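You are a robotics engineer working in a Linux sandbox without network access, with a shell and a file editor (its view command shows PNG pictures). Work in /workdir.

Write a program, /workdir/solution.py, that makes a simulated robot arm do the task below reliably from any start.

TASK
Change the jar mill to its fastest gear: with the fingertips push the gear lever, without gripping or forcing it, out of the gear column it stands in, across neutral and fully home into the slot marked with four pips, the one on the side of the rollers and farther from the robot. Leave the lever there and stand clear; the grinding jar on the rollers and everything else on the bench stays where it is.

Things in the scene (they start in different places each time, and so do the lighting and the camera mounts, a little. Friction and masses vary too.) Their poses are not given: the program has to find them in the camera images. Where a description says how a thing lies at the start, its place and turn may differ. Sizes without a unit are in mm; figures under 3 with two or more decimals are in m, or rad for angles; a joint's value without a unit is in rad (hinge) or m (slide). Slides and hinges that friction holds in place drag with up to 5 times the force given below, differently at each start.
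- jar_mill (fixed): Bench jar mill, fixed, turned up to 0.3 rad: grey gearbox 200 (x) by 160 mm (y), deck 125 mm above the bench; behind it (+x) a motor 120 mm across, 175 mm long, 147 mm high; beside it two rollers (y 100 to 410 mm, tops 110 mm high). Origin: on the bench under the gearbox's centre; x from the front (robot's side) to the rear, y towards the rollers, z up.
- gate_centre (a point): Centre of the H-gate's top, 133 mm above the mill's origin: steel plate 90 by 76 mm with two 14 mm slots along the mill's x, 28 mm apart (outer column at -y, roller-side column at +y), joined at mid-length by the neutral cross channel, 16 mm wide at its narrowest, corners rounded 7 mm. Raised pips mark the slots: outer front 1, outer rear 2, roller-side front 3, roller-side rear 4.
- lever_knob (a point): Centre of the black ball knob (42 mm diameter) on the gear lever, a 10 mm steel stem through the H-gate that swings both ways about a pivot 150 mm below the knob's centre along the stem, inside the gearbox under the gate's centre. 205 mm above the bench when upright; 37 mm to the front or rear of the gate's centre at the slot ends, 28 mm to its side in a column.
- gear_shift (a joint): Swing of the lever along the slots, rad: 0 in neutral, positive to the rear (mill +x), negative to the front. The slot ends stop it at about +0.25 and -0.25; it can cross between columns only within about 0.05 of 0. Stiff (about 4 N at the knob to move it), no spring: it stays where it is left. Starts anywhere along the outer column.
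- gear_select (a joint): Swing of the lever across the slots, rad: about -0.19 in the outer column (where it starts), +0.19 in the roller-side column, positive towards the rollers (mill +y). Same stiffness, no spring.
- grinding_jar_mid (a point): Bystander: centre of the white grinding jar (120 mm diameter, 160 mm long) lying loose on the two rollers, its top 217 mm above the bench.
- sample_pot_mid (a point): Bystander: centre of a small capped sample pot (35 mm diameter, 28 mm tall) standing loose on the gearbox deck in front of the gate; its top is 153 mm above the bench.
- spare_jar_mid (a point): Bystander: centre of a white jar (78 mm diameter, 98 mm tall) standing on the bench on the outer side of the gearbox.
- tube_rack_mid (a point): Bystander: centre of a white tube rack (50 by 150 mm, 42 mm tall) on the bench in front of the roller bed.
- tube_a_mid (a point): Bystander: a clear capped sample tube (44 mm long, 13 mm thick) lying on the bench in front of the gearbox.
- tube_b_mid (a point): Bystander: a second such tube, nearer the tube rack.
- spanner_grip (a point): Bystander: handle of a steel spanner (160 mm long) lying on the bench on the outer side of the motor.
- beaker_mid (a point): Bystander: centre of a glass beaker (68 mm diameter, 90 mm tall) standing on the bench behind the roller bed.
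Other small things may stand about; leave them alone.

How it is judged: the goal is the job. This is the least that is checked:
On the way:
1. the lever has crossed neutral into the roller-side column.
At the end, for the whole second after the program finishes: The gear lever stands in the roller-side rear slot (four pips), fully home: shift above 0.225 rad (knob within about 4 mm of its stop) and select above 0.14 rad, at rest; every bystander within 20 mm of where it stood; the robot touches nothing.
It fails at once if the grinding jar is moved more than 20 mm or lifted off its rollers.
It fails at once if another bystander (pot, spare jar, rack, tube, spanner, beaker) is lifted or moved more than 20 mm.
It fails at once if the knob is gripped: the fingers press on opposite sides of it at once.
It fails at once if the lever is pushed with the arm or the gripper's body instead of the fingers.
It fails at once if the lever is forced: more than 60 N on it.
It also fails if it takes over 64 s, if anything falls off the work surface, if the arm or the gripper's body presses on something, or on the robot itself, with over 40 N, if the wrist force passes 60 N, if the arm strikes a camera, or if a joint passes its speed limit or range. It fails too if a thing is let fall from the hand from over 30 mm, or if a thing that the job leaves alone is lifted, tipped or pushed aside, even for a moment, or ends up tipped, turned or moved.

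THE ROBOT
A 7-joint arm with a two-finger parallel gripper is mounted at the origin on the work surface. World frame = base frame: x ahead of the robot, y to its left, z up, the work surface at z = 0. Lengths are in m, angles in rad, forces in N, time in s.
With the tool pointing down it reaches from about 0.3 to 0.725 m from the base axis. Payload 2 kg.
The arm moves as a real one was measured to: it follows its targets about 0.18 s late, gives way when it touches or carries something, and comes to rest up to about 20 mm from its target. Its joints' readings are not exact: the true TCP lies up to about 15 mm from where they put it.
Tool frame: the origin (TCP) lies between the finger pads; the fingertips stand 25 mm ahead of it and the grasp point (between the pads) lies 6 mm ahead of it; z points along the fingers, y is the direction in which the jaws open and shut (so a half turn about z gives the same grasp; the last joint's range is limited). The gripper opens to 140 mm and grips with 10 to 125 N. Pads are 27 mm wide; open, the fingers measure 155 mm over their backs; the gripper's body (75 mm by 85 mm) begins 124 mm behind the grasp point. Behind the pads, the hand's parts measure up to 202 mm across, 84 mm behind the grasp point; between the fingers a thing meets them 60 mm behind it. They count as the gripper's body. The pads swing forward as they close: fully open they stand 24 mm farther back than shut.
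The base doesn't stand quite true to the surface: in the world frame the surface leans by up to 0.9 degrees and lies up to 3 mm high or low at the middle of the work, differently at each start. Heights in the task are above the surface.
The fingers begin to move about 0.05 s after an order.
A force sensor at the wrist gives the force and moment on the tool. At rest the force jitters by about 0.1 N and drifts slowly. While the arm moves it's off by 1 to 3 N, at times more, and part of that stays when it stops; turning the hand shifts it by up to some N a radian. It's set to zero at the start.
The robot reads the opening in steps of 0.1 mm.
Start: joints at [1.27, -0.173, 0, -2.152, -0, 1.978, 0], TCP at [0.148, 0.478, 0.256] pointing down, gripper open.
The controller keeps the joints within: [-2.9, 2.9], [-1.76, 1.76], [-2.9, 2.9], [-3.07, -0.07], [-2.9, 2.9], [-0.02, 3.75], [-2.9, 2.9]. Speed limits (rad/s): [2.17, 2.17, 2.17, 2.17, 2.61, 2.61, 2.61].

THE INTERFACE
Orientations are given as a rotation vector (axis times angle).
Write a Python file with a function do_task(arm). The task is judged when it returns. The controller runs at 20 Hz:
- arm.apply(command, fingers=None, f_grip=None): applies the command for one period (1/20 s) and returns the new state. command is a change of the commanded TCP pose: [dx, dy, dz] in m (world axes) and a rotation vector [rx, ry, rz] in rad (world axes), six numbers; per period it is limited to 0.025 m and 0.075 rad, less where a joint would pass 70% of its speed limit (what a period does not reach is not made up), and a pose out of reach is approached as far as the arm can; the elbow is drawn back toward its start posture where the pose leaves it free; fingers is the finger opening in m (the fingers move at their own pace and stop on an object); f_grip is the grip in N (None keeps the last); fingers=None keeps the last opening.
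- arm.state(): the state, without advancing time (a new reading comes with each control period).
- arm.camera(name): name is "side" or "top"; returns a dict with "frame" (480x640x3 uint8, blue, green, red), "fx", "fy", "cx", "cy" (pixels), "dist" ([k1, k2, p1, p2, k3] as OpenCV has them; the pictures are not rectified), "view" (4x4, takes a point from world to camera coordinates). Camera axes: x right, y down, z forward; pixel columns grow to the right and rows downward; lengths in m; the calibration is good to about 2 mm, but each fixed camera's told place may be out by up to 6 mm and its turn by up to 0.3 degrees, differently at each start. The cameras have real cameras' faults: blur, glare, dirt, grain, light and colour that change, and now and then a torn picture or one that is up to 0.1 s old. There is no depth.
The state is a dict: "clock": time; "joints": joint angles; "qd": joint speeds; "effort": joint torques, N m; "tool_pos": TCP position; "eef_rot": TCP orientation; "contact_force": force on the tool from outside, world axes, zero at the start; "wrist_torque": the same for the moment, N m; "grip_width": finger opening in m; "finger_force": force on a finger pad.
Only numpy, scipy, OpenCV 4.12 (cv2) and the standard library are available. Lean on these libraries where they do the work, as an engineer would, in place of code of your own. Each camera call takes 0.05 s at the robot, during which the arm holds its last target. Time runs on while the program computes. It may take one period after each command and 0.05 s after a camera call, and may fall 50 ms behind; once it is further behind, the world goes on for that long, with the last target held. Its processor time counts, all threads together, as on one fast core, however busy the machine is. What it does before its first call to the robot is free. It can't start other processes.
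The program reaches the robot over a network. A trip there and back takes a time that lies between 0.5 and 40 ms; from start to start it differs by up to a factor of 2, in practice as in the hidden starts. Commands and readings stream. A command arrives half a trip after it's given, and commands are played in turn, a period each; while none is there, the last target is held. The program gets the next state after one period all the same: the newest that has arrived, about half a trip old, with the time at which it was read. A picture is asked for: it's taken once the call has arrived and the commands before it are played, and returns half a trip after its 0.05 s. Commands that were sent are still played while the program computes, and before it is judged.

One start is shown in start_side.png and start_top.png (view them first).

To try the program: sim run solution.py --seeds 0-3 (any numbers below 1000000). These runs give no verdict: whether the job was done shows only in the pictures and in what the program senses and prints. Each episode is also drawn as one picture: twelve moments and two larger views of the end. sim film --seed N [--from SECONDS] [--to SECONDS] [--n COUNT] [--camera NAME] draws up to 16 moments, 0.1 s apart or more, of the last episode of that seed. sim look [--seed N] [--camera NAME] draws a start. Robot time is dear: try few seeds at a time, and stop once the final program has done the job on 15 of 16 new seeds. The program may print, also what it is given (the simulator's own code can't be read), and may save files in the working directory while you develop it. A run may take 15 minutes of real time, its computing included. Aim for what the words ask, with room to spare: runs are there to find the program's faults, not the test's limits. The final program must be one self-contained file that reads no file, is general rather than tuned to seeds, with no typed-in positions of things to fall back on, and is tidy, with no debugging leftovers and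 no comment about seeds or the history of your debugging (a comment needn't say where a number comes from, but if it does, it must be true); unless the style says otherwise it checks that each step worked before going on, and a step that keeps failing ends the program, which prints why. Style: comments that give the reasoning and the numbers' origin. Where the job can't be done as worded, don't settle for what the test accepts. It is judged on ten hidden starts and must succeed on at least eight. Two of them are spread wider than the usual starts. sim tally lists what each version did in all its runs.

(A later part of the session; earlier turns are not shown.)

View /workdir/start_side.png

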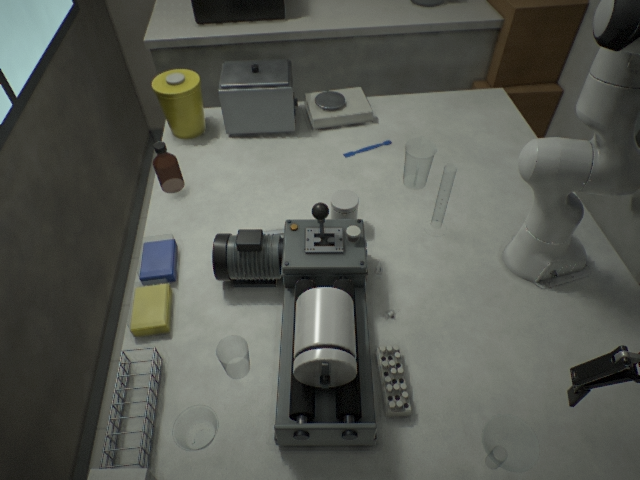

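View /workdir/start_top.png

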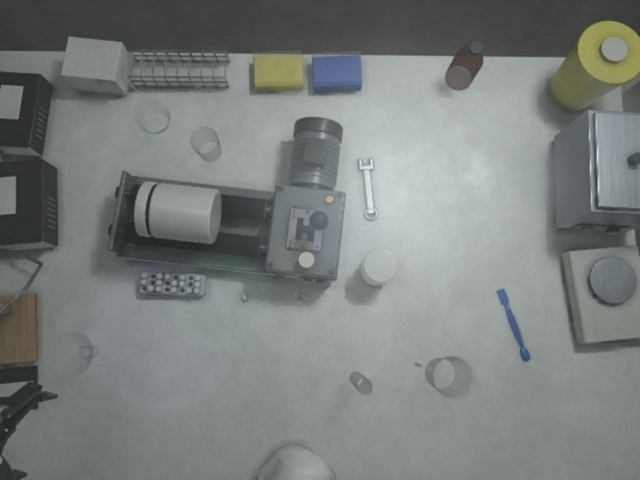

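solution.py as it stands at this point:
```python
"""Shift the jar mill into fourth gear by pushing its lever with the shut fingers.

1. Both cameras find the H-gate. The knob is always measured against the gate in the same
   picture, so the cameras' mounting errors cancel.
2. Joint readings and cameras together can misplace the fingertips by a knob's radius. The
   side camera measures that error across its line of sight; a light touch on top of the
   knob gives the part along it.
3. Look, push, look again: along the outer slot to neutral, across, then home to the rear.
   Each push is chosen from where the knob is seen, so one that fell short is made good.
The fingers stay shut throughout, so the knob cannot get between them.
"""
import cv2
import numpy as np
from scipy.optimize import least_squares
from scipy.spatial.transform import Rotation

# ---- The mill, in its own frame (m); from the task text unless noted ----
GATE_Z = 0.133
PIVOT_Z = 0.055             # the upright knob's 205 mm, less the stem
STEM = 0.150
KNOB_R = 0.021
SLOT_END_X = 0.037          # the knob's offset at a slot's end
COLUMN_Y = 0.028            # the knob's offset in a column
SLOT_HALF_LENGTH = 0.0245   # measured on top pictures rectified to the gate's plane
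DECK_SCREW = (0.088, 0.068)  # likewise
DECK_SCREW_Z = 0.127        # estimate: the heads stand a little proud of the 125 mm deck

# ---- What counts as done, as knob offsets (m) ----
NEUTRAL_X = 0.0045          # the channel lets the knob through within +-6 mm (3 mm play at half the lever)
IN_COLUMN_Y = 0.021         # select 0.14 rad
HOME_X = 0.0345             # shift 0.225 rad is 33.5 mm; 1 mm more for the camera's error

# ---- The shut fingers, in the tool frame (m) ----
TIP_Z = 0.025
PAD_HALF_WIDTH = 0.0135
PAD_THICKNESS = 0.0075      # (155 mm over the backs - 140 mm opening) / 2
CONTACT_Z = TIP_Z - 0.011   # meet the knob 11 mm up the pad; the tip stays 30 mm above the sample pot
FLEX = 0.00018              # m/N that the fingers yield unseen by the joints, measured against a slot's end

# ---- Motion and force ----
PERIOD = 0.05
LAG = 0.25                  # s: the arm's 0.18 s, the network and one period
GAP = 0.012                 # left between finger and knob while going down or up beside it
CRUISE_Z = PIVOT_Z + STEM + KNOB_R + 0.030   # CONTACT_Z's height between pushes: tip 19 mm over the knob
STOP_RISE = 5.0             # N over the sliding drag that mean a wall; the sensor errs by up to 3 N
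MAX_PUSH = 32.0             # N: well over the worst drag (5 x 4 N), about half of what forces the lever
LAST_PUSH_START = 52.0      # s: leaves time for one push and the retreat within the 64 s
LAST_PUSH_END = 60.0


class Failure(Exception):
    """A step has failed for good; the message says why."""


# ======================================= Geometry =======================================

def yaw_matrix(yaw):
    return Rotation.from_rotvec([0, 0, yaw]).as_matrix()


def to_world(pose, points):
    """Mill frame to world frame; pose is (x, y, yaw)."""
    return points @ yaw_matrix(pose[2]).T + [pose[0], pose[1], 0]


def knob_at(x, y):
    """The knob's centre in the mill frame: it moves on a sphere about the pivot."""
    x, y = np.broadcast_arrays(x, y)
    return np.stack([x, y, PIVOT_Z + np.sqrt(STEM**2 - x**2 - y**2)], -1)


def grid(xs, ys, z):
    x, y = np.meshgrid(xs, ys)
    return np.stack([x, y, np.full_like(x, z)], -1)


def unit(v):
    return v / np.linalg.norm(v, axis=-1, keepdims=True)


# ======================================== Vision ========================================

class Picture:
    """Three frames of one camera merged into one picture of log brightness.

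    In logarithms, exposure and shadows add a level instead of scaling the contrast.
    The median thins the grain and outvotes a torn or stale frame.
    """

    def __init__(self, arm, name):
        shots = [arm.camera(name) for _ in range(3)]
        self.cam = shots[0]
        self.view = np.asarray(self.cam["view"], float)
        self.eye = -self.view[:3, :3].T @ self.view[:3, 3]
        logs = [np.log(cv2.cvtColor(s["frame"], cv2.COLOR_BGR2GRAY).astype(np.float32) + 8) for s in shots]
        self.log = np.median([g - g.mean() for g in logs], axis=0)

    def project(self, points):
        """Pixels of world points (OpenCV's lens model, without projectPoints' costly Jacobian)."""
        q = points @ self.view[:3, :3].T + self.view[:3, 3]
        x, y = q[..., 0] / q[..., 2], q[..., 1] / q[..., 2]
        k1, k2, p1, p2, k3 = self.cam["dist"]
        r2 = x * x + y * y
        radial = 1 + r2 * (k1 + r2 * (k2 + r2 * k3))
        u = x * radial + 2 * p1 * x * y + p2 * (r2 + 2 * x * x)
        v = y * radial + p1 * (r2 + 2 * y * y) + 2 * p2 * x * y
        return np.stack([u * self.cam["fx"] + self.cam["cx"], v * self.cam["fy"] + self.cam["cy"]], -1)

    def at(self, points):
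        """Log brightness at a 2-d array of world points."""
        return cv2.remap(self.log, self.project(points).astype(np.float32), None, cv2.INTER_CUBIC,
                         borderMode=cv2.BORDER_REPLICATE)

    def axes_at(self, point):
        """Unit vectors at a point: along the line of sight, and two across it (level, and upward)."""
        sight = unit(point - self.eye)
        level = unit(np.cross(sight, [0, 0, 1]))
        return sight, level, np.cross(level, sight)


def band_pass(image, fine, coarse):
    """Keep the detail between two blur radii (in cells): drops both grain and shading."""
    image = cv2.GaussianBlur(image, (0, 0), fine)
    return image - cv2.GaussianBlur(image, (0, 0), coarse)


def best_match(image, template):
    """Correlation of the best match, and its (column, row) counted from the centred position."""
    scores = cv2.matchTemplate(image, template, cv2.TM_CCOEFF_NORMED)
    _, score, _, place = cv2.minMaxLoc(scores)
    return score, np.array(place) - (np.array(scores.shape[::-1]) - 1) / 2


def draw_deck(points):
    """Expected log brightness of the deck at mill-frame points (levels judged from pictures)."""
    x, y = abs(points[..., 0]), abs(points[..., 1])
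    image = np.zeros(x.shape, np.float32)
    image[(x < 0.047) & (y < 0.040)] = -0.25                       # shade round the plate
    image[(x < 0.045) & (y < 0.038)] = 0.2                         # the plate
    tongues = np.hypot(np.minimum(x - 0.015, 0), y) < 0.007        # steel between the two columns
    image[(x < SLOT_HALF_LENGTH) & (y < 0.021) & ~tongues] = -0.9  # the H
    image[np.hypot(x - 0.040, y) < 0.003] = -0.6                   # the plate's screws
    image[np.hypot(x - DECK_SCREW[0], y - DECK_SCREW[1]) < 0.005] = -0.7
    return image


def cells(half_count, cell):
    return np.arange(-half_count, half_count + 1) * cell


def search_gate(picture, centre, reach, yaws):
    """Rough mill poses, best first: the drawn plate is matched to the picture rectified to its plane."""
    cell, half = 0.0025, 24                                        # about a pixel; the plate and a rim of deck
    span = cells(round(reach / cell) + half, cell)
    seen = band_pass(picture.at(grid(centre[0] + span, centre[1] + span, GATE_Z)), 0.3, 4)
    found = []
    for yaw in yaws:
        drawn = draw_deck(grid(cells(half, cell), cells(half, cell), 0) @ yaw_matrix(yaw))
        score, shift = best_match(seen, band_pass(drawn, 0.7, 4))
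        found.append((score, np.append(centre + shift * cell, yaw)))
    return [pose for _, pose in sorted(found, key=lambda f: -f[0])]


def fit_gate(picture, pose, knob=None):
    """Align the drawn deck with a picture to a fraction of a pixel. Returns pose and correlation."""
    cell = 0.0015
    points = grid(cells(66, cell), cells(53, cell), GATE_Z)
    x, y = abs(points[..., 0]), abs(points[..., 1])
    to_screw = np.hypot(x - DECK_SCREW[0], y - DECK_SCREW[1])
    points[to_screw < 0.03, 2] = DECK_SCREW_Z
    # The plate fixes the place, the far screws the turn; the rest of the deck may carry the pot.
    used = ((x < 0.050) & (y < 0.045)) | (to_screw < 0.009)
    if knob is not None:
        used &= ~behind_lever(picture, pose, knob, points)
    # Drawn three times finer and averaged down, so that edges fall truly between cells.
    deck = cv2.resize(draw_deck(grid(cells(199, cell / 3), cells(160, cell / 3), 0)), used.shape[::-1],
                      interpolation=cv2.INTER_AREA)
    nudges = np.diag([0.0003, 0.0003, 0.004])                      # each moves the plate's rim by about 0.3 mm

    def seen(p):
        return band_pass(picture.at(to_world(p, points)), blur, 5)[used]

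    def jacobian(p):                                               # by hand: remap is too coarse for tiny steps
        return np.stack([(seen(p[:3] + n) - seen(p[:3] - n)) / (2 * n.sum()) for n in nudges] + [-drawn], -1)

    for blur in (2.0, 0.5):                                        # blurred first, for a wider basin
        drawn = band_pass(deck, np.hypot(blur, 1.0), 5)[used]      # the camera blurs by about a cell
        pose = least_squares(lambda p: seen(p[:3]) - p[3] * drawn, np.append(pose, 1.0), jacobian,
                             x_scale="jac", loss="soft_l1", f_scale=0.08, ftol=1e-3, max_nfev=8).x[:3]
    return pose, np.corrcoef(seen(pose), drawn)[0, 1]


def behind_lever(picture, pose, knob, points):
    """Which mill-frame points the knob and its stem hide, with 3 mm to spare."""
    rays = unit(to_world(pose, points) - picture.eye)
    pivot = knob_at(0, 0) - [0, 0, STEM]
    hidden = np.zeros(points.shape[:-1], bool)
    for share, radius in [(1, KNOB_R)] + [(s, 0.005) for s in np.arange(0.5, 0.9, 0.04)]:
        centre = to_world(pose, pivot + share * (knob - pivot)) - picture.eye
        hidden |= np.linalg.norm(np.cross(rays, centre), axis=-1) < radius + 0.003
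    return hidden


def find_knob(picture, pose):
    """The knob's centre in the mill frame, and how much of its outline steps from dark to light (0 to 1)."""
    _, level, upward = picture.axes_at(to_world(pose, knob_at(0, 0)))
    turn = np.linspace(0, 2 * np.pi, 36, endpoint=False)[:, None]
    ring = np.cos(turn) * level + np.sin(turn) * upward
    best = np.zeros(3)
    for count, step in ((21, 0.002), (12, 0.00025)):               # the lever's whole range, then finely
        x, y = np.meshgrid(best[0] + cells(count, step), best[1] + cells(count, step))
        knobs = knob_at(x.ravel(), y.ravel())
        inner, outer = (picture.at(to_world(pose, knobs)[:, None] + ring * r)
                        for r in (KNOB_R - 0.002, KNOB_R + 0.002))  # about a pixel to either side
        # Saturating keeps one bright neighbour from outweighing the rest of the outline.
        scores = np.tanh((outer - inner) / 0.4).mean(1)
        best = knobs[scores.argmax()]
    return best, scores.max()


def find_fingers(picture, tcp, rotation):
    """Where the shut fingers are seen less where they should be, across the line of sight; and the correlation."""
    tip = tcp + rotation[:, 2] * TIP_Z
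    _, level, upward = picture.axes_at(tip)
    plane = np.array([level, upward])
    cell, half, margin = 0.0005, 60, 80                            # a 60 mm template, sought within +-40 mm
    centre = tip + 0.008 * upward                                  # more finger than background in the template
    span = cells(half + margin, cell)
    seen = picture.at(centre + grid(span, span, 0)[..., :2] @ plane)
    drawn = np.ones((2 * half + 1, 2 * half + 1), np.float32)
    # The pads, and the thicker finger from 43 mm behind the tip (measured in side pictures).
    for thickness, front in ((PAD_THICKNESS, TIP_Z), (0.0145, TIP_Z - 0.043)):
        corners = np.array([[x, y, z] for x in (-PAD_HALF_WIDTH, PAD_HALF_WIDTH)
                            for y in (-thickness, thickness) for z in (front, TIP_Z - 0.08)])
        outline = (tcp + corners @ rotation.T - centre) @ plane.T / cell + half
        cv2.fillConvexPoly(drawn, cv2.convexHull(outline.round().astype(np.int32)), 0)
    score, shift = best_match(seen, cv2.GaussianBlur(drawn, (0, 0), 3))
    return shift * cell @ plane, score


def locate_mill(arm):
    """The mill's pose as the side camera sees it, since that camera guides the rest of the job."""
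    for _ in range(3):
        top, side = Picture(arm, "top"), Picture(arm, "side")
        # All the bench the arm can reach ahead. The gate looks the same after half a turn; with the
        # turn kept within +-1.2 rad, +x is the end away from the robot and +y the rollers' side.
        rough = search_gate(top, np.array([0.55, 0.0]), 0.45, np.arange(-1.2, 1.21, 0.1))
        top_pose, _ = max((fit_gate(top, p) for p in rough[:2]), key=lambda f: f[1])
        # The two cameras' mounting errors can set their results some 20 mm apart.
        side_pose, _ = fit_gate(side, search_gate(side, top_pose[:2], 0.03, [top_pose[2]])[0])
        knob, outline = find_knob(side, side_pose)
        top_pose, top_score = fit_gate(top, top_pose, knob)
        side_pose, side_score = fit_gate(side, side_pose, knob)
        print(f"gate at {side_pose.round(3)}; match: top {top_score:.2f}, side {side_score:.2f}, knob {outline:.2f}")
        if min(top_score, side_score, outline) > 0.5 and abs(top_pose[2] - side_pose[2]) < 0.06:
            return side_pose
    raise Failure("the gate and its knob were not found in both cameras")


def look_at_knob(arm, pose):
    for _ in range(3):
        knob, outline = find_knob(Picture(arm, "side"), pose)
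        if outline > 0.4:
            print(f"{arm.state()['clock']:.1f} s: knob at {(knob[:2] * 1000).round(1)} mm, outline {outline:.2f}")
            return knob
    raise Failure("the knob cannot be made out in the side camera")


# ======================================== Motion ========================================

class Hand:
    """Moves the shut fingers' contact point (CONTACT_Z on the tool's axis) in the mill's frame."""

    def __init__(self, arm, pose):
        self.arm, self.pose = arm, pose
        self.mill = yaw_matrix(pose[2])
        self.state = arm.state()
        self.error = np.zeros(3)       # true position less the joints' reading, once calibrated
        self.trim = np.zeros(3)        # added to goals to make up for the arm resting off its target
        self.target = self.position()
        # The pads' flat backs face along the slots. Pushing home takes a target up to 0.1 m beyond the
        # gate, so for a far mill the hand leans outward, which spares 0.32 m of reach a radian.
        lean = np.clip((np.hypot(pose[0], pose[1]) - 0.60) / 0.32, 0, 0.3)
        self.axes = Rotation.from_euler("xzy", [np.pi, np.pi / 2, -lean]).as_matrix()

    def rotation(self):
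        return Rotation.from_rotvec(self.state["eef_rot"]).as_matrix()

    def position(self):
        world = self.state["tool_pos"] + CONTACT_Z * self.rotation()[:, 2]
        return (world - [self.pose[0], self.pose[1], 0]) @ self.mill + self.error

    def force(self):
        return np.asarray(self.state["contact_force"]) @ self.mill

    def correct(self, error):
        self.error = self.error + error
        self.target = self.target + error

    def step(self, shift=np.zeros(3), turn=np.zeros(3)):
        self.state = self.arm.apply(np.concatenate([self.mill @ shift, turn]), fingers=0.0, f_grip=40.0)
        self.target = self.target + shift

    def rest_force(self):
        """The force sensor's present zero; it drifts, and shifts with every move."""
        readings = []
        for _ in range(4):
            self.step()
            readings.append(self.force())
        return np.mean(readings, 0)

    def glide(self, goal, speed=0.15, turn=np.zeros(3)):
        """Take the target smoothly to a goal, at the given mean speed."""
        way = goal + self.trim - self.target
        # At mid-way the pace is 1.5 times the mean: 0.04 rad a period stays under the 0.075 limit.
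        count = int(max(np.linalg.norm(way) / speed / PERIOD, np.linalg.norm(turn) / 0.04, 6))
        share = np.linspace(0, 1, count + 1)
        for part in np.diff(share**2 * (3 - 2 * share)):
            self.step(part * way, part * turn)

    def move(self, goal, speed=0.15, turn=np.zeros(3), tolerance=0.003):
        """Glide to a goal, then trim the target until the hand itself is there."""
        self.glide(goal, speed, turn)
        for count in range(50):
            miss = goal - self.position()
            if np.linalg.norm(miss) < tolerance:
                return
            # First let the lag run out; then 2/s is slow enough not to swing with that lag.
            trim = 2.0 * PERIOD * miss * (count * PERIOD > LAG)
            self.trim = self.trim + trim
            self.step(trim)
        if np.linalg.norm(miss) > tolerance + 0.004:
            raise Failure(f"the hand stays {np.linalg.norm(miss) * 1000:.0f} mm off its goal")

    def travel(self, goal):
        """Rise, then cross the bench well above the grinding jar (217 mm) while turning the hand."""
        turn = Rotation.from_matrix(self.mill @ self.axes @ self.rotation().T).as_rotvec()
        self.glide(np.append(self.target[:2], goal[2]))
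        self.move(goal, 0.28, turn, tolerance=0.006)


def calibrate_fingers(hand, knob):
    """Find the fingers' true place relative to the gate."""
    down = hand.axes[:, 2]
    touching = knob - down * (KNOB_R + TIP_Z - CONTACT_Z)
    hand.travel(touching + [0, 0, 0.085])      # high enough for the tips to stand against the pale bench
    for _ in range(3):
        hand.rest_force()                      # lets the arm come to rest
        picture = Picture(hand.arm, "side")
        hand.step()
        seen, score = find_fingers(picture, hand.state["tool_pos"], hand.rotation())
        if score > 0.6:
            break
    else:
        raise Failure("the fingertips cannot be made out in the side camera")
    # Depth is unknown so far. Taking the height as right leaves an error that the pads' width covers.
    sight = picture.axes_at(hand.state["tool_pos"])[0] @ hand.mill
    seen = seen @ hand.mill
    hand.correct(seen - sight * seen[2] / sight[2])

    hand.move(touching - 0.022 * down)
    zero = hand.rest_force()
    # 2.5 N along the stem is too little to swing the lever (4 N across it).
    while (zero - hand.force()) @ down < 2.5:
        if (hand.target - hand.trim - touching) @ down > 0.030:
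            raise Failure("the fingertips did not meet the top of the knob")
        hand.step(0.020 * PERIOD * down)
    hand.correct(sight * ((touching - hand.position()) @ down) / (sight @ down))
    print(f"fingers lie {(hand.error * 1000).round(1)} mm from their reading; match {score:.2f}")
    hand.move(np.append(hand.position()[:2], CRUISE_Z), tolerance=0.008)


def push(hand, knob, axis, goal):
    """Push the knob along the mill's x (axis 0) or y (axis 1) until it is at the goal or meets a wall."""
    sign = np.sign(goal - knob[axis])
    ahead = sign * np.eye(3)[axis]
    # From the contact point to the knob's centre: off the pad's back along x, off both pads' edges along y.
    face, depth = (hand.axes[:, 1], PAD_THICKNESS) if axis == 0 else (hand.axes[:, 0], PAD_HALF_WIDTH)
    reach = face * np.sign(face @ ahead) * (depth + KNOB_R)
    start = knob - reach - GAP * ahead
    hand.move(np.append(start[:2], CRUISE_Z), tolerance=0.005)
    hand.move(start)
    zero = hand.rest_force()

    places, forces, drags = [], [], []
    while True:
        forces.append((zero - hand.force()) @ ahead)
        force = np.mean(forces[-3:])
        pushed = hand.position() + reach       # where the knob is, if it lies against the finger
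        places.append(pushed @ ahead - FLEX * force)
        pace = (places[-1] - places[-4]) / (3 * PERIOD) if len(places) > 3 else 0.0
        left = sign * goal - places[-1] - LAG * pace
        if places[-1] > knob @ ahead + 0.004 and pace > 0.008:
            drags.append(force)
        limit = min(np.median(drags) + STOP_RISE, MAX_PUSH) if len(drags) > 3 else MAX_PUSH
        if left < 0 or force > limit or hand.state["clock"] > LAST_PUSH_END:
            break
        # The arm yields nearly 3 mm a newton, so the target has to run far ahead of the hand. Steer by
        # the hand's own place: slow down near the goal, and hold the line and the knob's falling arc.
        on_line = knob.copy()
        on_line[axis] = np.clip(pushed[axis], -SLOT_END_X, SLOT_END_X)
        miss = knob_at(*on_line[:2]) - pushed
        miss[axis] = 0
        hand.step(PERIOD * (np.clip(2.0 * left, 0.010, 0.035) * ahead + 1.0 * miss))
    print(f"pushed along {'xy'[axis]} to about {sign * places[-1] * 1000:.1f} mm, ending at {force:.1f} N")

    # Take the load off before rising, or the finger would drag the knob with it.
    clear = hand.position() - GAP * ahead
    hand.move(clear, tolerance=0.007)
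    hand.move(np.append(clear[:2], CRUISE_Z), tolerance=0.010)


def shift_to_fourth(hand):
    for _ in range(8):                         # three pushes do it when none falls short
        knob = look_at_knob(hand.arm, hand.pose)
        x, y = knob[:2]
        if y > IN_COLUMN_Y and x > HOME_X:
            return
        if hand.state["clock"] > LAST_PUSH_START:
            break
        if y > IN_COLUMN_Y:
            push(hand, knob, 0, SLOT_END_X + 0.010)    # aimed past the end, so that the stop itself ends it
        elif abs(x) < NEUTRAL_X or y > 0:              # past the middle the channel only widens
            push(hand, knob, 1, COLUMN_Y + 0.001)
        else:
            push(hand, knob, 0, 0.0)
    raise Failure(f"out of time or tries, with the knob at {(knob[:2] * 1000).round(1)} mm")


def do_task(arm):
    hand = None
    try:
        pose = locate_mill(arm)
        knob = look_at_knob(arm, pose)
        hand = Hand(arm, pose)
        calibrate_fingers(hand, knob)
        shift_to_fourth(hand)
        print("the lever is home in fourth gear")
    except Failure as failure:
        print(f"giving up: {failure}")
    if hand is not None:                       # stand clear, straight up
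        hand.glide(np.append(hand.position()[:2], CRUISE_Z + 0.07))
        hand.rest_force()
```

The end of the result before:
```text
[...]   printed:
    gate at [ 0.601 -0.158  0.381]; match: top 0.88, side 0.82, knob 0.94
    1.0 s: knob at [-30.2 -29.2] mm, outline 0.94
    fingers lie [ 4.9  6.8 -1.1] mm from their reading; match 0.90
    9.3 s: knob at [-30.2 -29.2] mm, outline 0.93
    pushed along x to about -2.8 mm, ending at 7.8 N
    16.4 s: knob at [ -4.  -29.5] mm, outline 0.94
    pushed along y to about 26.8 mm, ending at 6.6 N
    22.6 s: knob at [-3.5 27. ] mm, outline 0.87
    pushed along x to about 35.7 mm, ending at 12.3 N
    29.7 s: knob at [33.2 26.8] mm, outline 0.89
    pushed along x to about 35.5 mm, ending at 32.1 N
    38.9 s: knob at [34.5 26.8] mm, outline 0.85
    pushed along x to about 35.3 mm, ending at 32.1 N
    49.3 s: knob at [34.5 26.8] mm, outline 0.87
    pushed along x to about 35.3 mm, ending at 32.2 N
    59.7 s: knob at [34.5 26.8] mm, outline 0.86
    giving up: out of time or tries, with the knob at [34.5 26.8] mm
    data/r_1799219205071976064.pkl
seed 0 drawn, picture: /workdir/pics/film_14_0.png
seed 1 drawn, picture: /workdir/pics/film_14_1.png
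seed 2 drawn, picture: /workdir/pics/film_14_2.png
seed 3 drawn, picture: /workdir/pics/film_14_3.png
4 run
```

```bash
cd /workdir; cat > pr.py <<'E'
import pickle,glob,sys
from solution import *
np.set_printoptions(precision=1,suppress=True,linewidth=150)
log,pics,pose=pickle.load(open(sys.argv[1],'rb'));M=yaw_matrix(pose[2]);o=np.r_[pose[:2],0];c=log[0][1]['tool_pos'].copy()
for i,(cm,s) in enumerate(log):
    c+=cm[:3];R=Rotation.from_rotvec(s['eef_rot']).as_matrix()
    if float(sys.argv[2])<s['clock']<float(sys.argv[3]) and i%int(sys.argv[4])==0:print('%.2f'%s['clock'],(c-o)@M*1e3,(s['tool_pos']+CONTACT_Z*R[:,2]-o)@M*1e3,s['contact_force']@M,np.degrees(R[:,2]@M)[:2])
E
python3 pr.py data/r_1799219205071976064.pkl 22.5 39 3
cat > pv.py <<'E'
import pickle,glob,sys
from solution import *
class A:
    def __init__(s,l): s.l=list(l)
    def camera(s,n): return s.l.pop(0)[1]
ims=[];Z=10
for f in sys.argv[1:]:
    log,pics,pose=pickle.load(open(f,'rb'));sp=[p for p in pics if p[0]=='side']
    P=Picture(A(sp[-3:]),'side');k,_=find_knob(P,pose)
    u,v=P.project(to_world(pose,np.array([0.01,0,.17]))).astype(int)
    g=np.mean([p[1]['frame'] for p in sp[-3:]],0)[v-30:v+30,u-24:u+24];g=(255*(g/np.percentile(g,98)).clip(0,1)**.7).astype('u1')
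    im=cv2.resize(g,None,fx=Z,fy=Z,interpolation=cv2.INTER_CUBIC);im2=im.copy()
    px=lambda p:((P.project(to_world(pose,p))-[u-24,v-30]+.5)*Z).astype('i4')
    cv2.polylines(im2,[px(np.array([[a*.0245,b*.021,.133] for a,b in((1,1),(1,-1),(-1,-1),(-1,1))]))],True,(0,0,255))
    cv2.polylines(im2,[px(np.array([k,[0,0,.055]]))],True,(0,255,0))
    cv2.circle(im2,tuple(map(int,px(k))),int(.021*461/np.linalg.norm(to_world(pose,k)-P.eye)*Z),(0,255,0))
    ims.append(np.vstack([im,im2]))
cv2.imwrite('m.png',np.hstack(ims))
E
python3 pv.py data/r_*
```

View /workdir/m.png

```text
22.76 [-21.8 -15.5 275.6] [ -4.8 -25.5 257.9] [ 0.1 -0.2 -0.4] [4.  0.2]
22.91 [-43.9   8.5 275.6] [ -8.2 -22.6 256.5] [ 1.2 -0.6  0.2] [3.7 0.4]
23.06 [-50.5  15.6 275.6] [-25.6  -7.5 254.8] [ 0.1  0.4 -1.3] [3. 1.]
23.21 [-50.5  15.6 275.6] [-43.    9.3 259. ] [-0.6  0.4  0.3] [2.7 1.2]
23.36 [-50.5  16.1 275.2] [-49.8  16.  262.4] [-0.3 -0.3  0.3] [2.8 1. ]
23.51 [-50.1  17.3 273.7] [-51.   16.9 260.7] [-0.5 -0.  -0.6] [2.8 1. ]
23.66 [-49.9  17.6 262.3] [-51.2  17.5 257.8] [ 0.2 -0.1 -0.2] [2.8 1. ]
23.81 [-49.9  17.6 228.9] [-50.5  17.9 252.7] [0.3 0.3 1. ] [2.9 0.9]
23.96 [-49.9  17.6 217.9] [-50.7  18.1 231.4] [0.1 0.2 0.7] [3.2 0.6]
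24.11 [-49.9  17.6 217.9] [-52.7  19.7 205.8] [-0.   0.6 -1.8] [2.9 0.8]
24.26 [-49.4  17.6 218.2] [-53.5  20.3 198.3] [-0.3  0.2 -1. ] [2.6 1. ]
24.41 [-48.   17.6 219.2] [-53.1  20.1 198.5] [-0.1  0.4 -0.2] [2.7 0.9]
24.56 [-46.8  17.6 220.1] [-52.7  20.5 198.5] [-0.1  0.2 -0.2] [2.7 0.9]
24.71 [-45.7  17.5 221.1] [-52.1  21.2 198.6] [-0.2 -0.4 -0.2] [2.7 0.9]
24.86 [-44.7  17.2 222. ] [-51.3  21.4 199.2] [-0.   0.3 -0.9] [2.8 0.9]
25.01 [-44.3  16.9 222.5] [-50.1  21.  200.4] [-0.1  0.4  0. ] [2.9 0.8]
25.16 [-44.3  16.9 222.5] [-49.3  20.5 201.4] [-0.3  0.2 -0.6] [3.  0.7]
25.31 [-39.   16.9 222.4] [-49.   20.4 201.7] [-0.5 -0.  -0.4] [3.  0.7]
25.46 [-33.8  16.9 222.2] [-47.2  20.9 202.9] [-0.3  0.1 -0.4] [3.1 0.6]
25.61 [-28.5  16.7 221.9] [-43.6  21.8 204.9] [-0.5 -0.1 -0.3] [3.3 0.5]
25.76 [-23.3  16.5 221.3] [-38.6  22.1 205.7] [-0.4  0.7  0.1] [3.4 0.4]
25.91 [-18.   16.2 220.7] [-33.8  21.9 205.2] [-4.   0.6  3.8] [3.5 0.4]
26.06 [-12.8  15.9 220.2] [-33.4  21.9 205.3] [-5.3  0.6  1.7] [3.3 0.6]
26.21 [ -7.5  15.7 219.7] [-32.5  22.  205.5] [-6.8  0.7  2.9] [3.  0.8]
26.36 [ -2.3  15.4 219.1] [-30.5  22.  205.7] [-7.3  0.8  3.8] [2.9 0.9]
26.51 [  3.   15.2 218.5] [-26.2  22.  206.2] [-7.8  1.1  4.1] [2.8 1. ]
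26.66 [  8.2  14.9 217.7] [-20.4  22.1 206.7] [-7.1  1.4  4.8] [2.9 1. ]
26.81 [ 13.5  14.6 216.9] [-14.3  22.1 207. ] [-6.5  0.7  5.4] [3.  0.9]
26.96 [ 18.4  14.3 215.9] [ -8.1  22.  207. ] [-6.4  1.1  5.2] [3.1 0.9]
27.11 [ 21.5  14.1 214.7] [ -2.   21.9 206.8] [-6.1  1.1  5.3] [3.2 0.9]
27.26 [ 23.2  13.8 213.4] [  2.9  21.7 205.8] [-6.5  1.5  4.1] [3.2 0.9]
27.41 [ 25.   13.6 212.2] [  3.9  21.6 204.6] [-8.6  0.9  6.6] [3. 1.]
27.56 [ 28.3  13.4 211. ] [  4.   21.6 204.6] [-9.   1.3  6.4] [3.  1.1]
27.71 [ 31.7  13.2 209.9] [  4.1  21.5 204.6] [-10.    1.    7.7] [2.8 1.2]
27.86 [ 35.1  13.  208.8] [  4.3  21.5 204.6] [-11.2   1.    8.8] [2.6 1.3]
28.01 [ 38.5  12.9 207.6] [  4.6  21.4 204.7] [-12.2   1.4   9.5] [2.3 1.4]
28.16 [ 28.6  14.2 212. ] [  4.8  21.4 204.7] [-13.2   1.7  10.5] [1.9 1.4]
28.31 [  0.3  17.7 224.1] [  4.3  21.2 204.9] [-9.6  2.2  6.8] [1.8 1.4]
28.46 [ -2.8  18.1 225.5] [  1.1  21.1 205.4] [-0.5  1.  -1.1] [1.9 1.3]
28.61 [ -2.8  18.1 225.5] [  0.4  20.2 206.7] [ 0.1 -0.3 -0.8] [2.4 0.9]
28.76 [ -4.3  18.3 225. ] [ -0.1  20.5 207.5] [-0.   0.2 -0.3] [2.6 0.8]
28.91 [ -6.4  18.6 224.1] [ -0.7  20.7 207. ] [ 0.2  0.  -0.8] [2.6 0.8]
29.06 [ -7.1  18.7 237.5] [ -2.3  20.8 205.8] [ 0.1 -0.1 -0.7] [2.5 0.8]
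29.21 [ -7.1  18.7 272.4] [ -2.6  20.1 209.2] [-0.9 -0.3 -2.3] [2.8 0.6]
29.36 [ -7.1  18.7 276.3] [ -3.2  20.5 231.4] [ 0.  -0.7  0.7] [3.2 0.3]
29.73 [ -7.5  18.6 276.3] [ -4.6  21.6 260. ] [ 0.1  0.2 -0.3] [ 3.8 -0.2]
29.88 [-10.6  17.6 276.3] [ -4.8  21.6 259.9] [ 0.4  0.  -0. ] [ 3.8 -0.2]
30.03 [-11.8  17.2 276.3] [ -5.7  20.6 259.8] [0.4 0.3 0.4] [ 3.8 -0.1]
30.18 [-11.8  17.2 276.3] [ -7.   19.2 259.8] [-0.3 -0.2 -0.2] [ 3.7 -0.1]
30.33 [-12.3  17.4 276.1] [ -7.3  18.8 259.7] [-0.3 -0.2 -0.6] [ 3.7 -0.1]
30.48 [-13.7  17.7 275.3] [ -7.3  18.8 259.7] [-0.1 -0.3 -0.6] [ 3.7 -0.1]
30.63 [-15.1  18.1 274.5] [ -7.6  18.8 259.5] [ 0.  -0.1 -0.3] [ 3.7 -0.1]
30.78 [-15.6  18.2 262.5] [ -8.5  18.9 258.4] [0.1 0.1 0. ] [ 3.6 -0.1]
30.93 [-15.6  18.2 226.9] [-11.5  20.6 253.3] [ 0.3 -0.2  1.2] [3.2 0.2]
31.08 [-15.6  18.2 215.1] [-13.8  21.7 230.9] [ 0.3 -0.7  0.4] [3.1 0.2]
31.23 [-15.6  18.2 215.1] [-16.   22.7 203.2] [-0.8  0.6 -2.1] [2.7 0.5]
31.38 [-15.1  17.9 215.4] [-16.8  23.2 194.7] [ 0.1  0.  -1.6] [2.4 0.7]
31.53 [-13.7  17.  216.4] [-16.5  22.9 195. ] [-0.1  0.3 -0.4] [2.5 0.6]
31.68 [-12.4  16.1 217.3] [-16.4  22.8 195. ] [-0.3  0.1 -0.4] [2.5 0.6]
31.83 [-11.1  15.2 218.1] [-16.   22.6 195.5] [-0.2 -0.1 -0.9] [2.5 0.6]
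31.98 [-10.   14.5 218.8] [-15.   21.8 196.8] [ 0.2  0.  -0.2] [2.7 0.5]
32.13 [ -9.5  14.2 219. ] [-13.9  21.  198.3] [-0.4 -0.4 -0.1] [2.8 0.4]
32.28 [ -9.5  14.2 219. ] [-13.2  20.5 199.3] [-0.3  0.2 -0.6] [2.9 0.3]
32.43 [ -4.2  14.1 219.1] [-13.1  20.4 199.5] [-0.8  0.  -0.9] [2.9 0.3]
32.58 [  1.   14.1 219.2] [-12.   19.6 200.8] [-0.4 -0.6 -1. ] [3.1 0.2]
32.73 [  6.3  14.2 219. ] [ -8.6  18.5 202.4] [-0.2  0.1 -0.1] [3.3 0.1]
32.88 [ 10.4  14.5 218.5] [ -3.3  18.1 202.5] [-0.7 -0.2 -0.7] [ 3.4 -0. ]
33.03 [ 12.3  14.7 218. ] [  1.9  18.2 201.5] [-0.2  0.4  0.6] [ 3.5 -0. ]
33.18 [ 14.   15.  217.4] [  2.8  18.3 201.3] [-3.1 -0.   0.4] [3.4 0.1]
33.33 [ 17.5  15.3 216.8] [  3.   18.2 201.3] [-3.3 -0.1  1.5] [3.3 0.1]
33.48 [ 20.7  15.5 216.2] [  3.5  18.2 201.2] [-5.  -0.   1.8] [3.2 0.2]
33.63 [ 23.8  15.8 215.5] [  3.8  18.3 201.2] [-5.8  0.2  2.1] [3.1 0.3]
33.78 [ 27.   16.1 214.9] [  4.   18.3 201.2] [-6.9 -0.3  2.8] [2.9 0.5]
33.93 [ 30.2  16.3 214.3] [  4.3  18.3 201.2] [-8.3 -0.4  3.6] [2.7 0.6]
34.08 [ 33.5  16.5 213.7] [  4.5  18.4 201.2] [-9.3 -1.1  4.1] [2.5 0.8]
34.23 [ 36.7  16.8 213.1] [  4.7  18.3 201.2] [-10.3  -0.8   5. ] [2.2 0.9]
34.38 [ 40.   17.  212.5] [  4.8  18.3 201.3] [-11.6  -0.5   5.4] [2.  0.9]
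34.53 [ 43.2  17.3 211.8] [  5.   18.3 201.3] [-12.1  -0.6   6. ] [1.7 1. ]
34.68 [ 46.5  17.6 211.2] [  5.2  18.3 201.4] [-13.8  -0.7   6.6] [1.3 1. ]
34.83 [ 49.8  17.8 210.5] [  5.3  18.2 201.4] [-14.7  -0.7   7.2] [1. 1.]
34.98 [ 53.   18.1 209.9] [  5.5  18.2 201.4] [-15.6  -1.1   7.8] [0.7 1. ]
35.13 [ 56.3  18.4 209.2] [  5.7  18.2 201.5] [-17.1  -0.9   8.6] [0.4 1. ]
35.28 [ 59.6  18.6 208.6] [  5.8  18.2 201.5] [-18.6  -0.6   8.9] [0. 1.]
35.43 [ 63.   18.9 207.9] [  6.   18.2 201.6] [-19.5  -0.7   9.9] [-0.3  1.1]
35.58 [ 66.3  19.2 207.2] [  6.2  18.1 201.6] [-20.3  -0.6  10.5] [-0.6  1.1]
35.73 [ 69.6  19.4 206.6] [  6.3  18.1 201.7] [-21.   -1.2  11.2] [-1.   1.1]
35.88 [ 72.9  19.7 205.9] [  6.5  18.1 201.7] [-22.1  -0.8  11.7] [-1.3  1.1]
36.03 [ 76.3  20.  205.2] [  6.6  18.1 201.8] [-23.4  -0.7  12. ] [-1.7  1.1]
36.18 [ 79.7  20.3 204.5] [  6.8  18.1 201.8] [-24.5  -0.4  12.6] [-2.   1.1]
36.33 [ 83.1  20.6 203.8] [  6.9  18.1 201.9] [-25.7  -0.6  13.1] [-2.4  1.2]
36.48 [ 86.5  20.9 203. ] [  7.1  18.  201.9] [-26.9  -0.7  14.1] [-2.8  1.2]
36.63 [ 89.9  21.2 202.3] [  7.3  18.  202. ] [-27.6  -0.9  14.8] [-3.1  1.2]
36.78 [ 93.3  21.5 201.6] [  7.4  18.  202. ] [-28.9  -1.   15.1] [-3.5  1.2]
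36.93 [ 96.7  21.8 200.9] [  7.6  18.  202.1] [-30.   -1.   15.8] [-3.9  1.2]
37.08 [100.2  22.1 200.1] [  7.7  18.  202.1] [-30.6  -0.5  16.4] [-4.3  1.2]
37.23 [103.6  22.4 199.4] [  7.8  18.  202.2] [-31.7  -0.4  16.7] [-4.7  1.3]
37.38 [107.   22.7 198.6] [  8.   17.9 202.2] [-32.8  -0.6  17.8] [-5.   1.3]
37.53 [ 94.2  21.4 201.5] [  8.1  17.9 202.2] [-32.9  -0.7  18.2] [-5.4  1.3]
37.68 [ 64.3  18.5 208.3] [  7.6  17.4 202.3] [-29.2   1.7  16.9] [-5.5  1.3]
37.83 [ 30.2  15.2 216. ] [  6.2  17.4 202.4] [-19.    0.9  11.3] [-4.9  1.2]
37.98 [  4.6  12.7 221.8] [  4.6  17.3 202.2] [-8.2  2.   3.9] [-2.5  1.2]
38.13 [ -1.4  12.1 223.2] [  2.7  16.4 202.2] [-1.2  1.1 -1.2] [0.4 1.1]
38.28 [ -1.4  12.1 244.8] [  0.6  12.9 204.5] [-1.  -0.6 -0.2] [1.9 0.5]
38.43 [ -1.4  12.1 275. ] [  0.9  11.6 213.7] [-0.6  0.9 -2. ] [2.6 0.1]
38.58 [ -1.4  12.1 278.1] [  0.4  12.4 237.8] [ 0.3 -0.2  0.8] [ 3.  -0.2]
38.95 [ -1.9  12.3 278.1] [ -0.4  13.4 261.4] [-0.6  0.4 -0.4] [ 3.5 -0.6]
```

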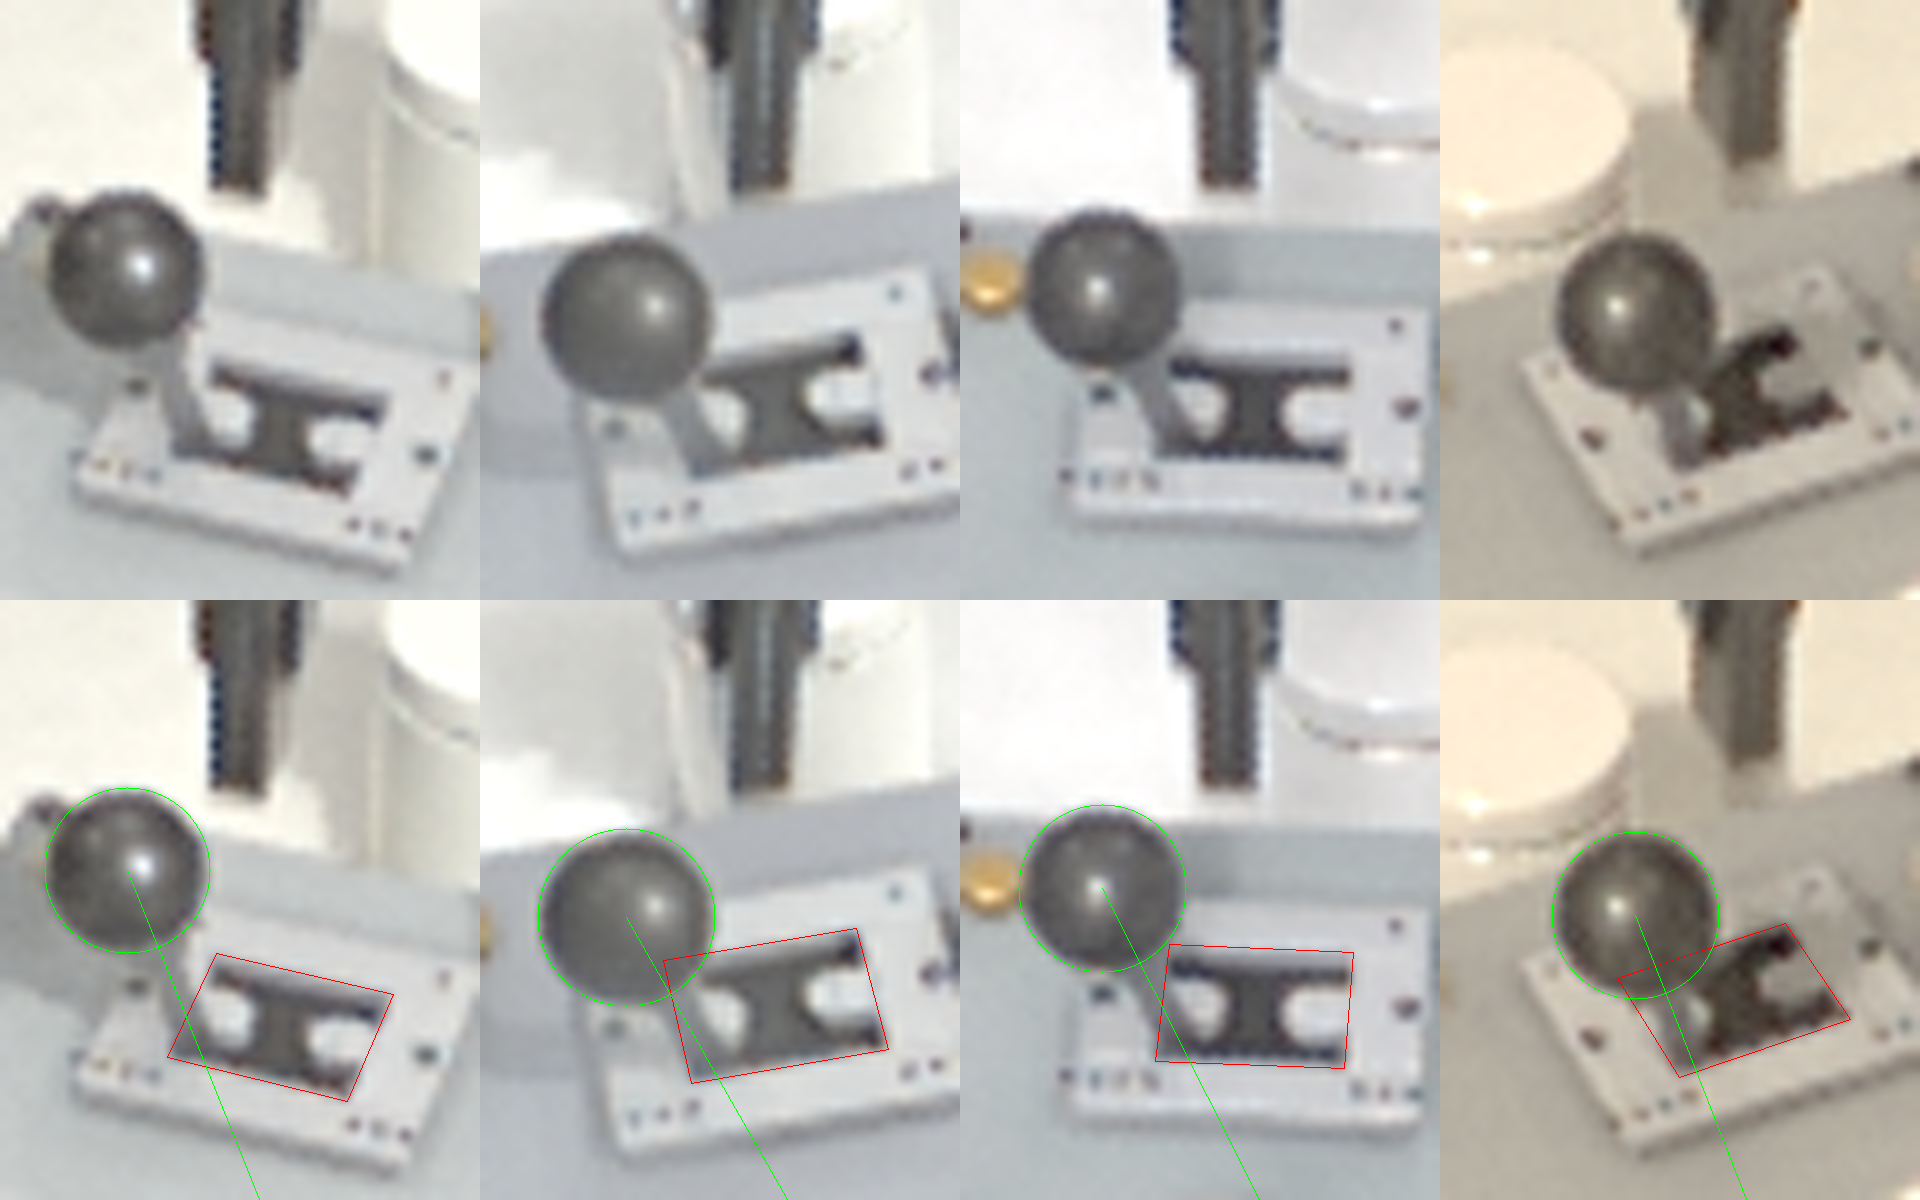

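```bash
cd /workdir; cat > ed.py <<'E'
s=open('solution.py').read()
def rep(a,b):
    global s
    assert s.count(a)==1,a
    s=s.replace(a,b)
rep('''HOME_X = 0.0345             # shift 0.225 rad is 33.5 mm; 1 mm more for the camera's error
''','''# At its stop the knob was measured at 33 to 36 mm; the bench's lean alone is worth +-1 mm. That is too
# coarse to tell "fully home", so the stop must be felt, and the camera confirms it was the slot's end.
HOME_X = 0.032
''')
rep('''STOP_RISE = 5.0             # N over the sliding drag that mean a wall; the sensor errs by up to 3 N
MAX_PUSH = 32.0             # N: well over the worst drag (5 x 4 N), about half of what forces the lever
''','''TOUCH = 2.5                 # N: above the sensor's noise in slow moves, below the lever's least drag (4 N)
STOP_RISE = 8.0             # N over the sliding drag that mean a wall; the sensor errs by up to 3 N
MAX_PUSH = 34.0             # N: well over the worst drag (5 x 4 N), well under the 60 N that force the lever
MAX_FORCE = 45.0            # N: no move is carried on against this (the wrist's limit is 60 N)
''')
rep('''turn=np.zeros(3)):
        self.state = self.arm''','''turn=np.zeros(3)):
        if np.linalg.norm(self.force()) > MAX_FORCE and shift @ self.force() < 0:
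            raise Failure("the hand has run into something")
        self.state = self.arm''')
rep('''    # 2.5 N along the stem is too little to swing the lever (4 N across it).
    while (zero - hand.force()) @ down < 2.5:''','''    while (zero - hand.force()) @ down < TOUCH:''')
a=s.index('def push(');b=s.index('def do_task')
s=s[:a]+'''def push(hand, knob, axis, goal, drags):
    """Push the knob along the mill's x (axis 0) or y (axis 1) to the goal. True if a wall stopped it first.

    drags collects the forces felt while the lever slides along this axis, from push to push.
    """
    sign = np.sign(goal - knob[axis])
    ahead = sign * np.eye(3)[axis]
    # From the contact point to the knob's centre: off a pad's back along x, off both pads' edges along y.
    face, depth = (hand.axes[:, 1], PAD_THICKNESS) if axis == 0 else (hand.axes[:, 0], PAD_HALF_WIDTH)
    reach = face * np.sign(face @ ahead) * (depth + KNOB_R)
    start = knob - reach - GAP * ahead
    hand.move(np.append(start[:2], CRUISE_Z), tolerance=0.005)
    hand.move(start)
    zero = hand.rest_force()

    places, loads, met_at = [], [], np.inf
    while True:
        loads.append(zero - hand.force())
        load = np.mean(loads[-3:], 0)
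        force = load @ ahead
        pushed = hand.position() + reach       # where the knob is, if it lies against the finger
        places.append(pushed @ ahead - FLEX * force)
        pace = (places[-1] - places[-4]) / (3 * PERIOD) if len(places) > 3 else 0.0
        # The drag differs from start to start, so learn it: the force once the lever is clearly sliding.
        if force < TOUCH:
            met_at = places[-1]
        elif places[-1] > met_at + 0.003 and pace > 0.008:
            drags.append(force)
        blocked = force > (min(np.median(drags) + STOP_RISE, MAX_PUSH) if len(drags) > 3 else MAX_PUSH)
        left = sign * goal - places[-1]
        if blocked or left < 0 or hand.state["clock"] > LAST_PUSH_END:
            break
        # The arm yields nearly 3 mm a newton, so the target has to run far ahead of the hand.
        # Steer by the hand's own place, and slow down near the goal so as not to coast past it.
        speed = np.clip(2.0 * (left - LAG * pace), 0.010, 0.035)
        # Across the push, keep to the knob's line and falling arc, but give 2 mm a newton:
        # the pad clings to the ball, and the gate's rounded corners must be free to guide the stem.
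        on_line = knob.copy()
        on_line[axis] = np.clip(pushed[axis], -SLOT_END_X, SLOT_END_X)
        across = knob_at(*on_line[:2]) - pushed - 0.002 * load
        across[axis] = 0
        hand.step(PERIOD * (speed * ahead + 1.0 * across))
    print(f"pushed along {'xy'[axis]} {'to a wall' if blocked else 'freely'}, ending at {force:.1f} N")

    # Take the load off before rising, or the finger would drag the knob with it.
    clear = hand.position() - GAP * ahead
    hand.move(clear, tolerance=0.007)
    hand.move(np.append(clear[:2], CRUISE_Z), tolerance=0.010)
    return blocked


def shift_to_fourth(hand):
    shift_drags, select_drags = [], []
    felt_end = False
    while True:                                # three pushes when none falls short; the clock bounds the tries
        knob = look_at_knob(hand.arm, hand.pose)
        x, y = knob[:2]
        if felt_end and y > IN_COLUMN_Y and x > HOME_X:
            return
        if hand.state["clock"] > LAST_PUSH_START:
            raise Failure(f"no time for another push, with the knob at {(knob[:2] * 1000).round(1)} mm")
        felt_end = False
        if y > IN_COLUMN_Y:                    # home: aimed past the end, so that the stop itself ends it
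            felt_end = push(hand, knob, 0, SLOT_END_X + 0.015, shift_drags)
        elif abs(x) < NEUTRAL_X or y > 0:      # across; past its middle the channel only widens
            push(hand, knob, 1, COLUMN_Y + 0.001, select_drags)
        else:                                  # to neutral
            push(hand, knob, 0, 0.0, shift_drags)


'''+s[b:]
open('solution.py','w').write(s)
E
python3 ed.py; mkdir -p old; mv data/r_* old; cat solution.py wrap.py > dev.py; sim run dev.py --seeds 3-8
```

```text
seed 3: ran (35.11 s, 0.36 s of it while the program computed)
  peaks (forces smoothed over 0.04 s; joint_speed as a share of its limit): {'wrist_N': 17.78, 'joint_speed': 0.47}
  printed:
    gate at [ 0.601 -0.158  0.381]; match: top 0.88, side 0.82, knob 0.94
    1.0 s: knob at [-30.2 -29.2] mm, outline 0.94
    fingers lie [ 4.9  6.8 -1.1] mm from their reading; match 0.90
    9.3 s: knob at [-30.2 -29.2] mm, outline 0.93
    pushed along x freely, ending at 7.1 N
    16.7 s: knob at [ -1.2 -29.5] mm, outline 0.94
    pushed along y to a wall, ending at 15.1 N
    25.8 s: knob at [-1.  27.8] mm, outline 0.87
    pushed along x to a wall, ending at 15.6 N
    33.1 s: knob at [33.8 27. ] mm, outline 0.81
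    the lever is home in fourth gear
    data/r_1799219384844431449.pkl
seed 4: ran (33.37 s, 0.37 s of it while the program computed)
  peaks (forces smoothed over 0.04 s; joint_speed as a share of its limit): {'wrist_N': 16.29, 'joint_speed': 0.37}
  printed:
    gate at [ 0.536 -0.201 -0.594]; match: top 0.90, side 0.82, knob 0.91
    1.0 s: knob at [  8.5 -28. ] mm, outline 0.90
    fingers lie [-1.5 10.7 -6.2] mm from their reading; match 0.92
    9.1 s: knob at [  8.5 -28. ] mm, outline 0.92
    pushed along x freely, ending at 6.6 N
    14.7 s: knob at [ -0.5 -27.8] mm, outline 0.90
    pushed along y freely, ending at 6.8 N
    22.9 s: knob at [ 0. 28.] mm, outline 0.91
    pushed along x to a wall, ending at 15.2 N
    31.4 s: knob at [36.  27.5] mm, outline 0.90
    the lever is home in fourth gear
    data/r_1799219387670317321.pkl
seed 5: ran (35.05 s, 0.34 s of it while the program computed)
  peaks (forces smoothed over 0.04 s; joint_speed as a share of its limit): {'wrist_N': 17.63, 'joint_speed': 0.31}
  printed:
    gate at [ 0.632 -0.139 -0.364]; match: top 0.90, side 0.78, knob 0.94
    1.0 s: knob at [-30.2 -29.5] mm, outline 0.94
    fingers lie [-2.9 12.5 -0.9] mm from their reading; match 0.94
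    9.0 s: knob at [-30.5 -29. ] mm, outline 0.92
    pushed along x freely, ending at 7.4 N
    16.3 s: knob at [ -1.2 -30. ] mm, outline 0.90
    pushed along y to a wall, ending at 15.1 N
    25.2 s: knob at [-1.2 26.5] mm, outline 0.86
    pushed along x to a wall, ending at 15.8 N
    33.1 s: knob at [36.  24.8] mm, outline 0.83
    the lever is home in fourth gear
    data/r_1799219386938347614.pkl
seed 6: ran (29.9 s, 0.33 s of it while the program computed)
  peaks (forces smoothed over 0.04 s; joint_speed as a share of its limit): {'wrist_N': 16.09, 'joint_speed': 0.36}
  printed:
    gate at [ 0.623 -0.072 -0.272]; match: top 0.92, side 0.85, knob 0.95
    0.9 s: knob at [ 35.  -28.2] mm, outline 0.96
    fingers lie [-2.2 10.9 -4.6] mm from their reading; match 0.93
    8.3 s: knob at [ 34.8 -27.5] mm, outline 0.94
    pushed along x freely, ending at 6.6 N
    13.8 s: knob at [  0.8 -29.5] mm, outline 0.91
    pushed along y freely, ending at 6.6 N
    20.2 s: knob at [ 1.  26.3] mm, outline 0.86
    pushed along x to a wall, ending at 14.5 N
    27.9 s: knob at [36.3 25.5] mm, outline 0.86
    the lever is home in fourth gear
    data/r_1799219381821475229.pkl
seed 7: ran (33.64 s, 0.33 s of it while the program computed)
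  peaks (forces smoothed over 0.04 s; joint_speed as a share of its limit): {'wrist_N': 16.36, 'joint_speed': 0.3}
  printed:
    gate at [ 0.581 -0.008 -0.401]; match: top 0.83, side 0.83, knob 0.92
    1.0 s: knob at [-14.2 -29.8] mm, outline 0.92
    fingers lie [-3.1  7.3 -5. ] mm from their reading; match 0.93
    7.7 s: knob at [-14.5 -29. ] mm, outline 0.87
    pushed along x freely, ending at 7.1 N
    14.7 s: knob at [ -1.8 -29.8] mm, outline 0.92
    pushed along y to a wall, ending at 15.1 N
    23.4 s: knob at [-1.5 26.3] mm, outline 0.85
    pushed along x to a wall, ending at 15.0 N
    31.7 s: knob at [34.8 26.3] mm, outline 0.85
    the lever is home in fourth gear
    data/r_1799219431147216479.pkl
seed 8: ran (32.42 s, 0.31 s of it while the program computed)
  peaks (forces smoothed over 0.04 s; joint_speed as a share of its limit): {'wrist_N': 15.69, 'joint_speed': 0.42}
  printed:
    gate at [0.586 0.051 0.052]; match: top 0.90, side 0.85, knob 0.84
    0.9 s: knob at [ 26.8 -27.5] mm, outline 0.84
    fingers lie [-4.3  2.3 -2.3] mm from their reading; match 0.95
    8.5 s: knob at [ 26.5 -29. ] mm, outline 0.76
    pushed along x freely, ending at 5.6 N
    13.8 s: knob at [ -0.2 -28.2] mm, outline 0.88
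    pushed along y to a wall, ending at 15.5 N
    22.8 s: knob at [ 0.2 28.5] mm, outline 0.80
    pushed along x to a wall, ending at 14.0 N
    30.4 s: knob at [36.5 27.8] mm, outline 0.83
    the lever is home in fourth gear
    data/r_1799219435315563991.pkl
seed 3 drawn, picture: /workdir/pics/film_20_3.png
seed 4 drawn, picture: /workdir/pics/film_20_4.png
seed 5 drawn, picture: /workdir/pics/film_20_5.png
seed 6 drawn, picture: /workdir/pics/film_20_6.png
seed 7 drawn, picture: /workdir/pics/film_20_7.png
seed 8 drawn, picture: /workdir/pics/film_20_8.png
6 run
```

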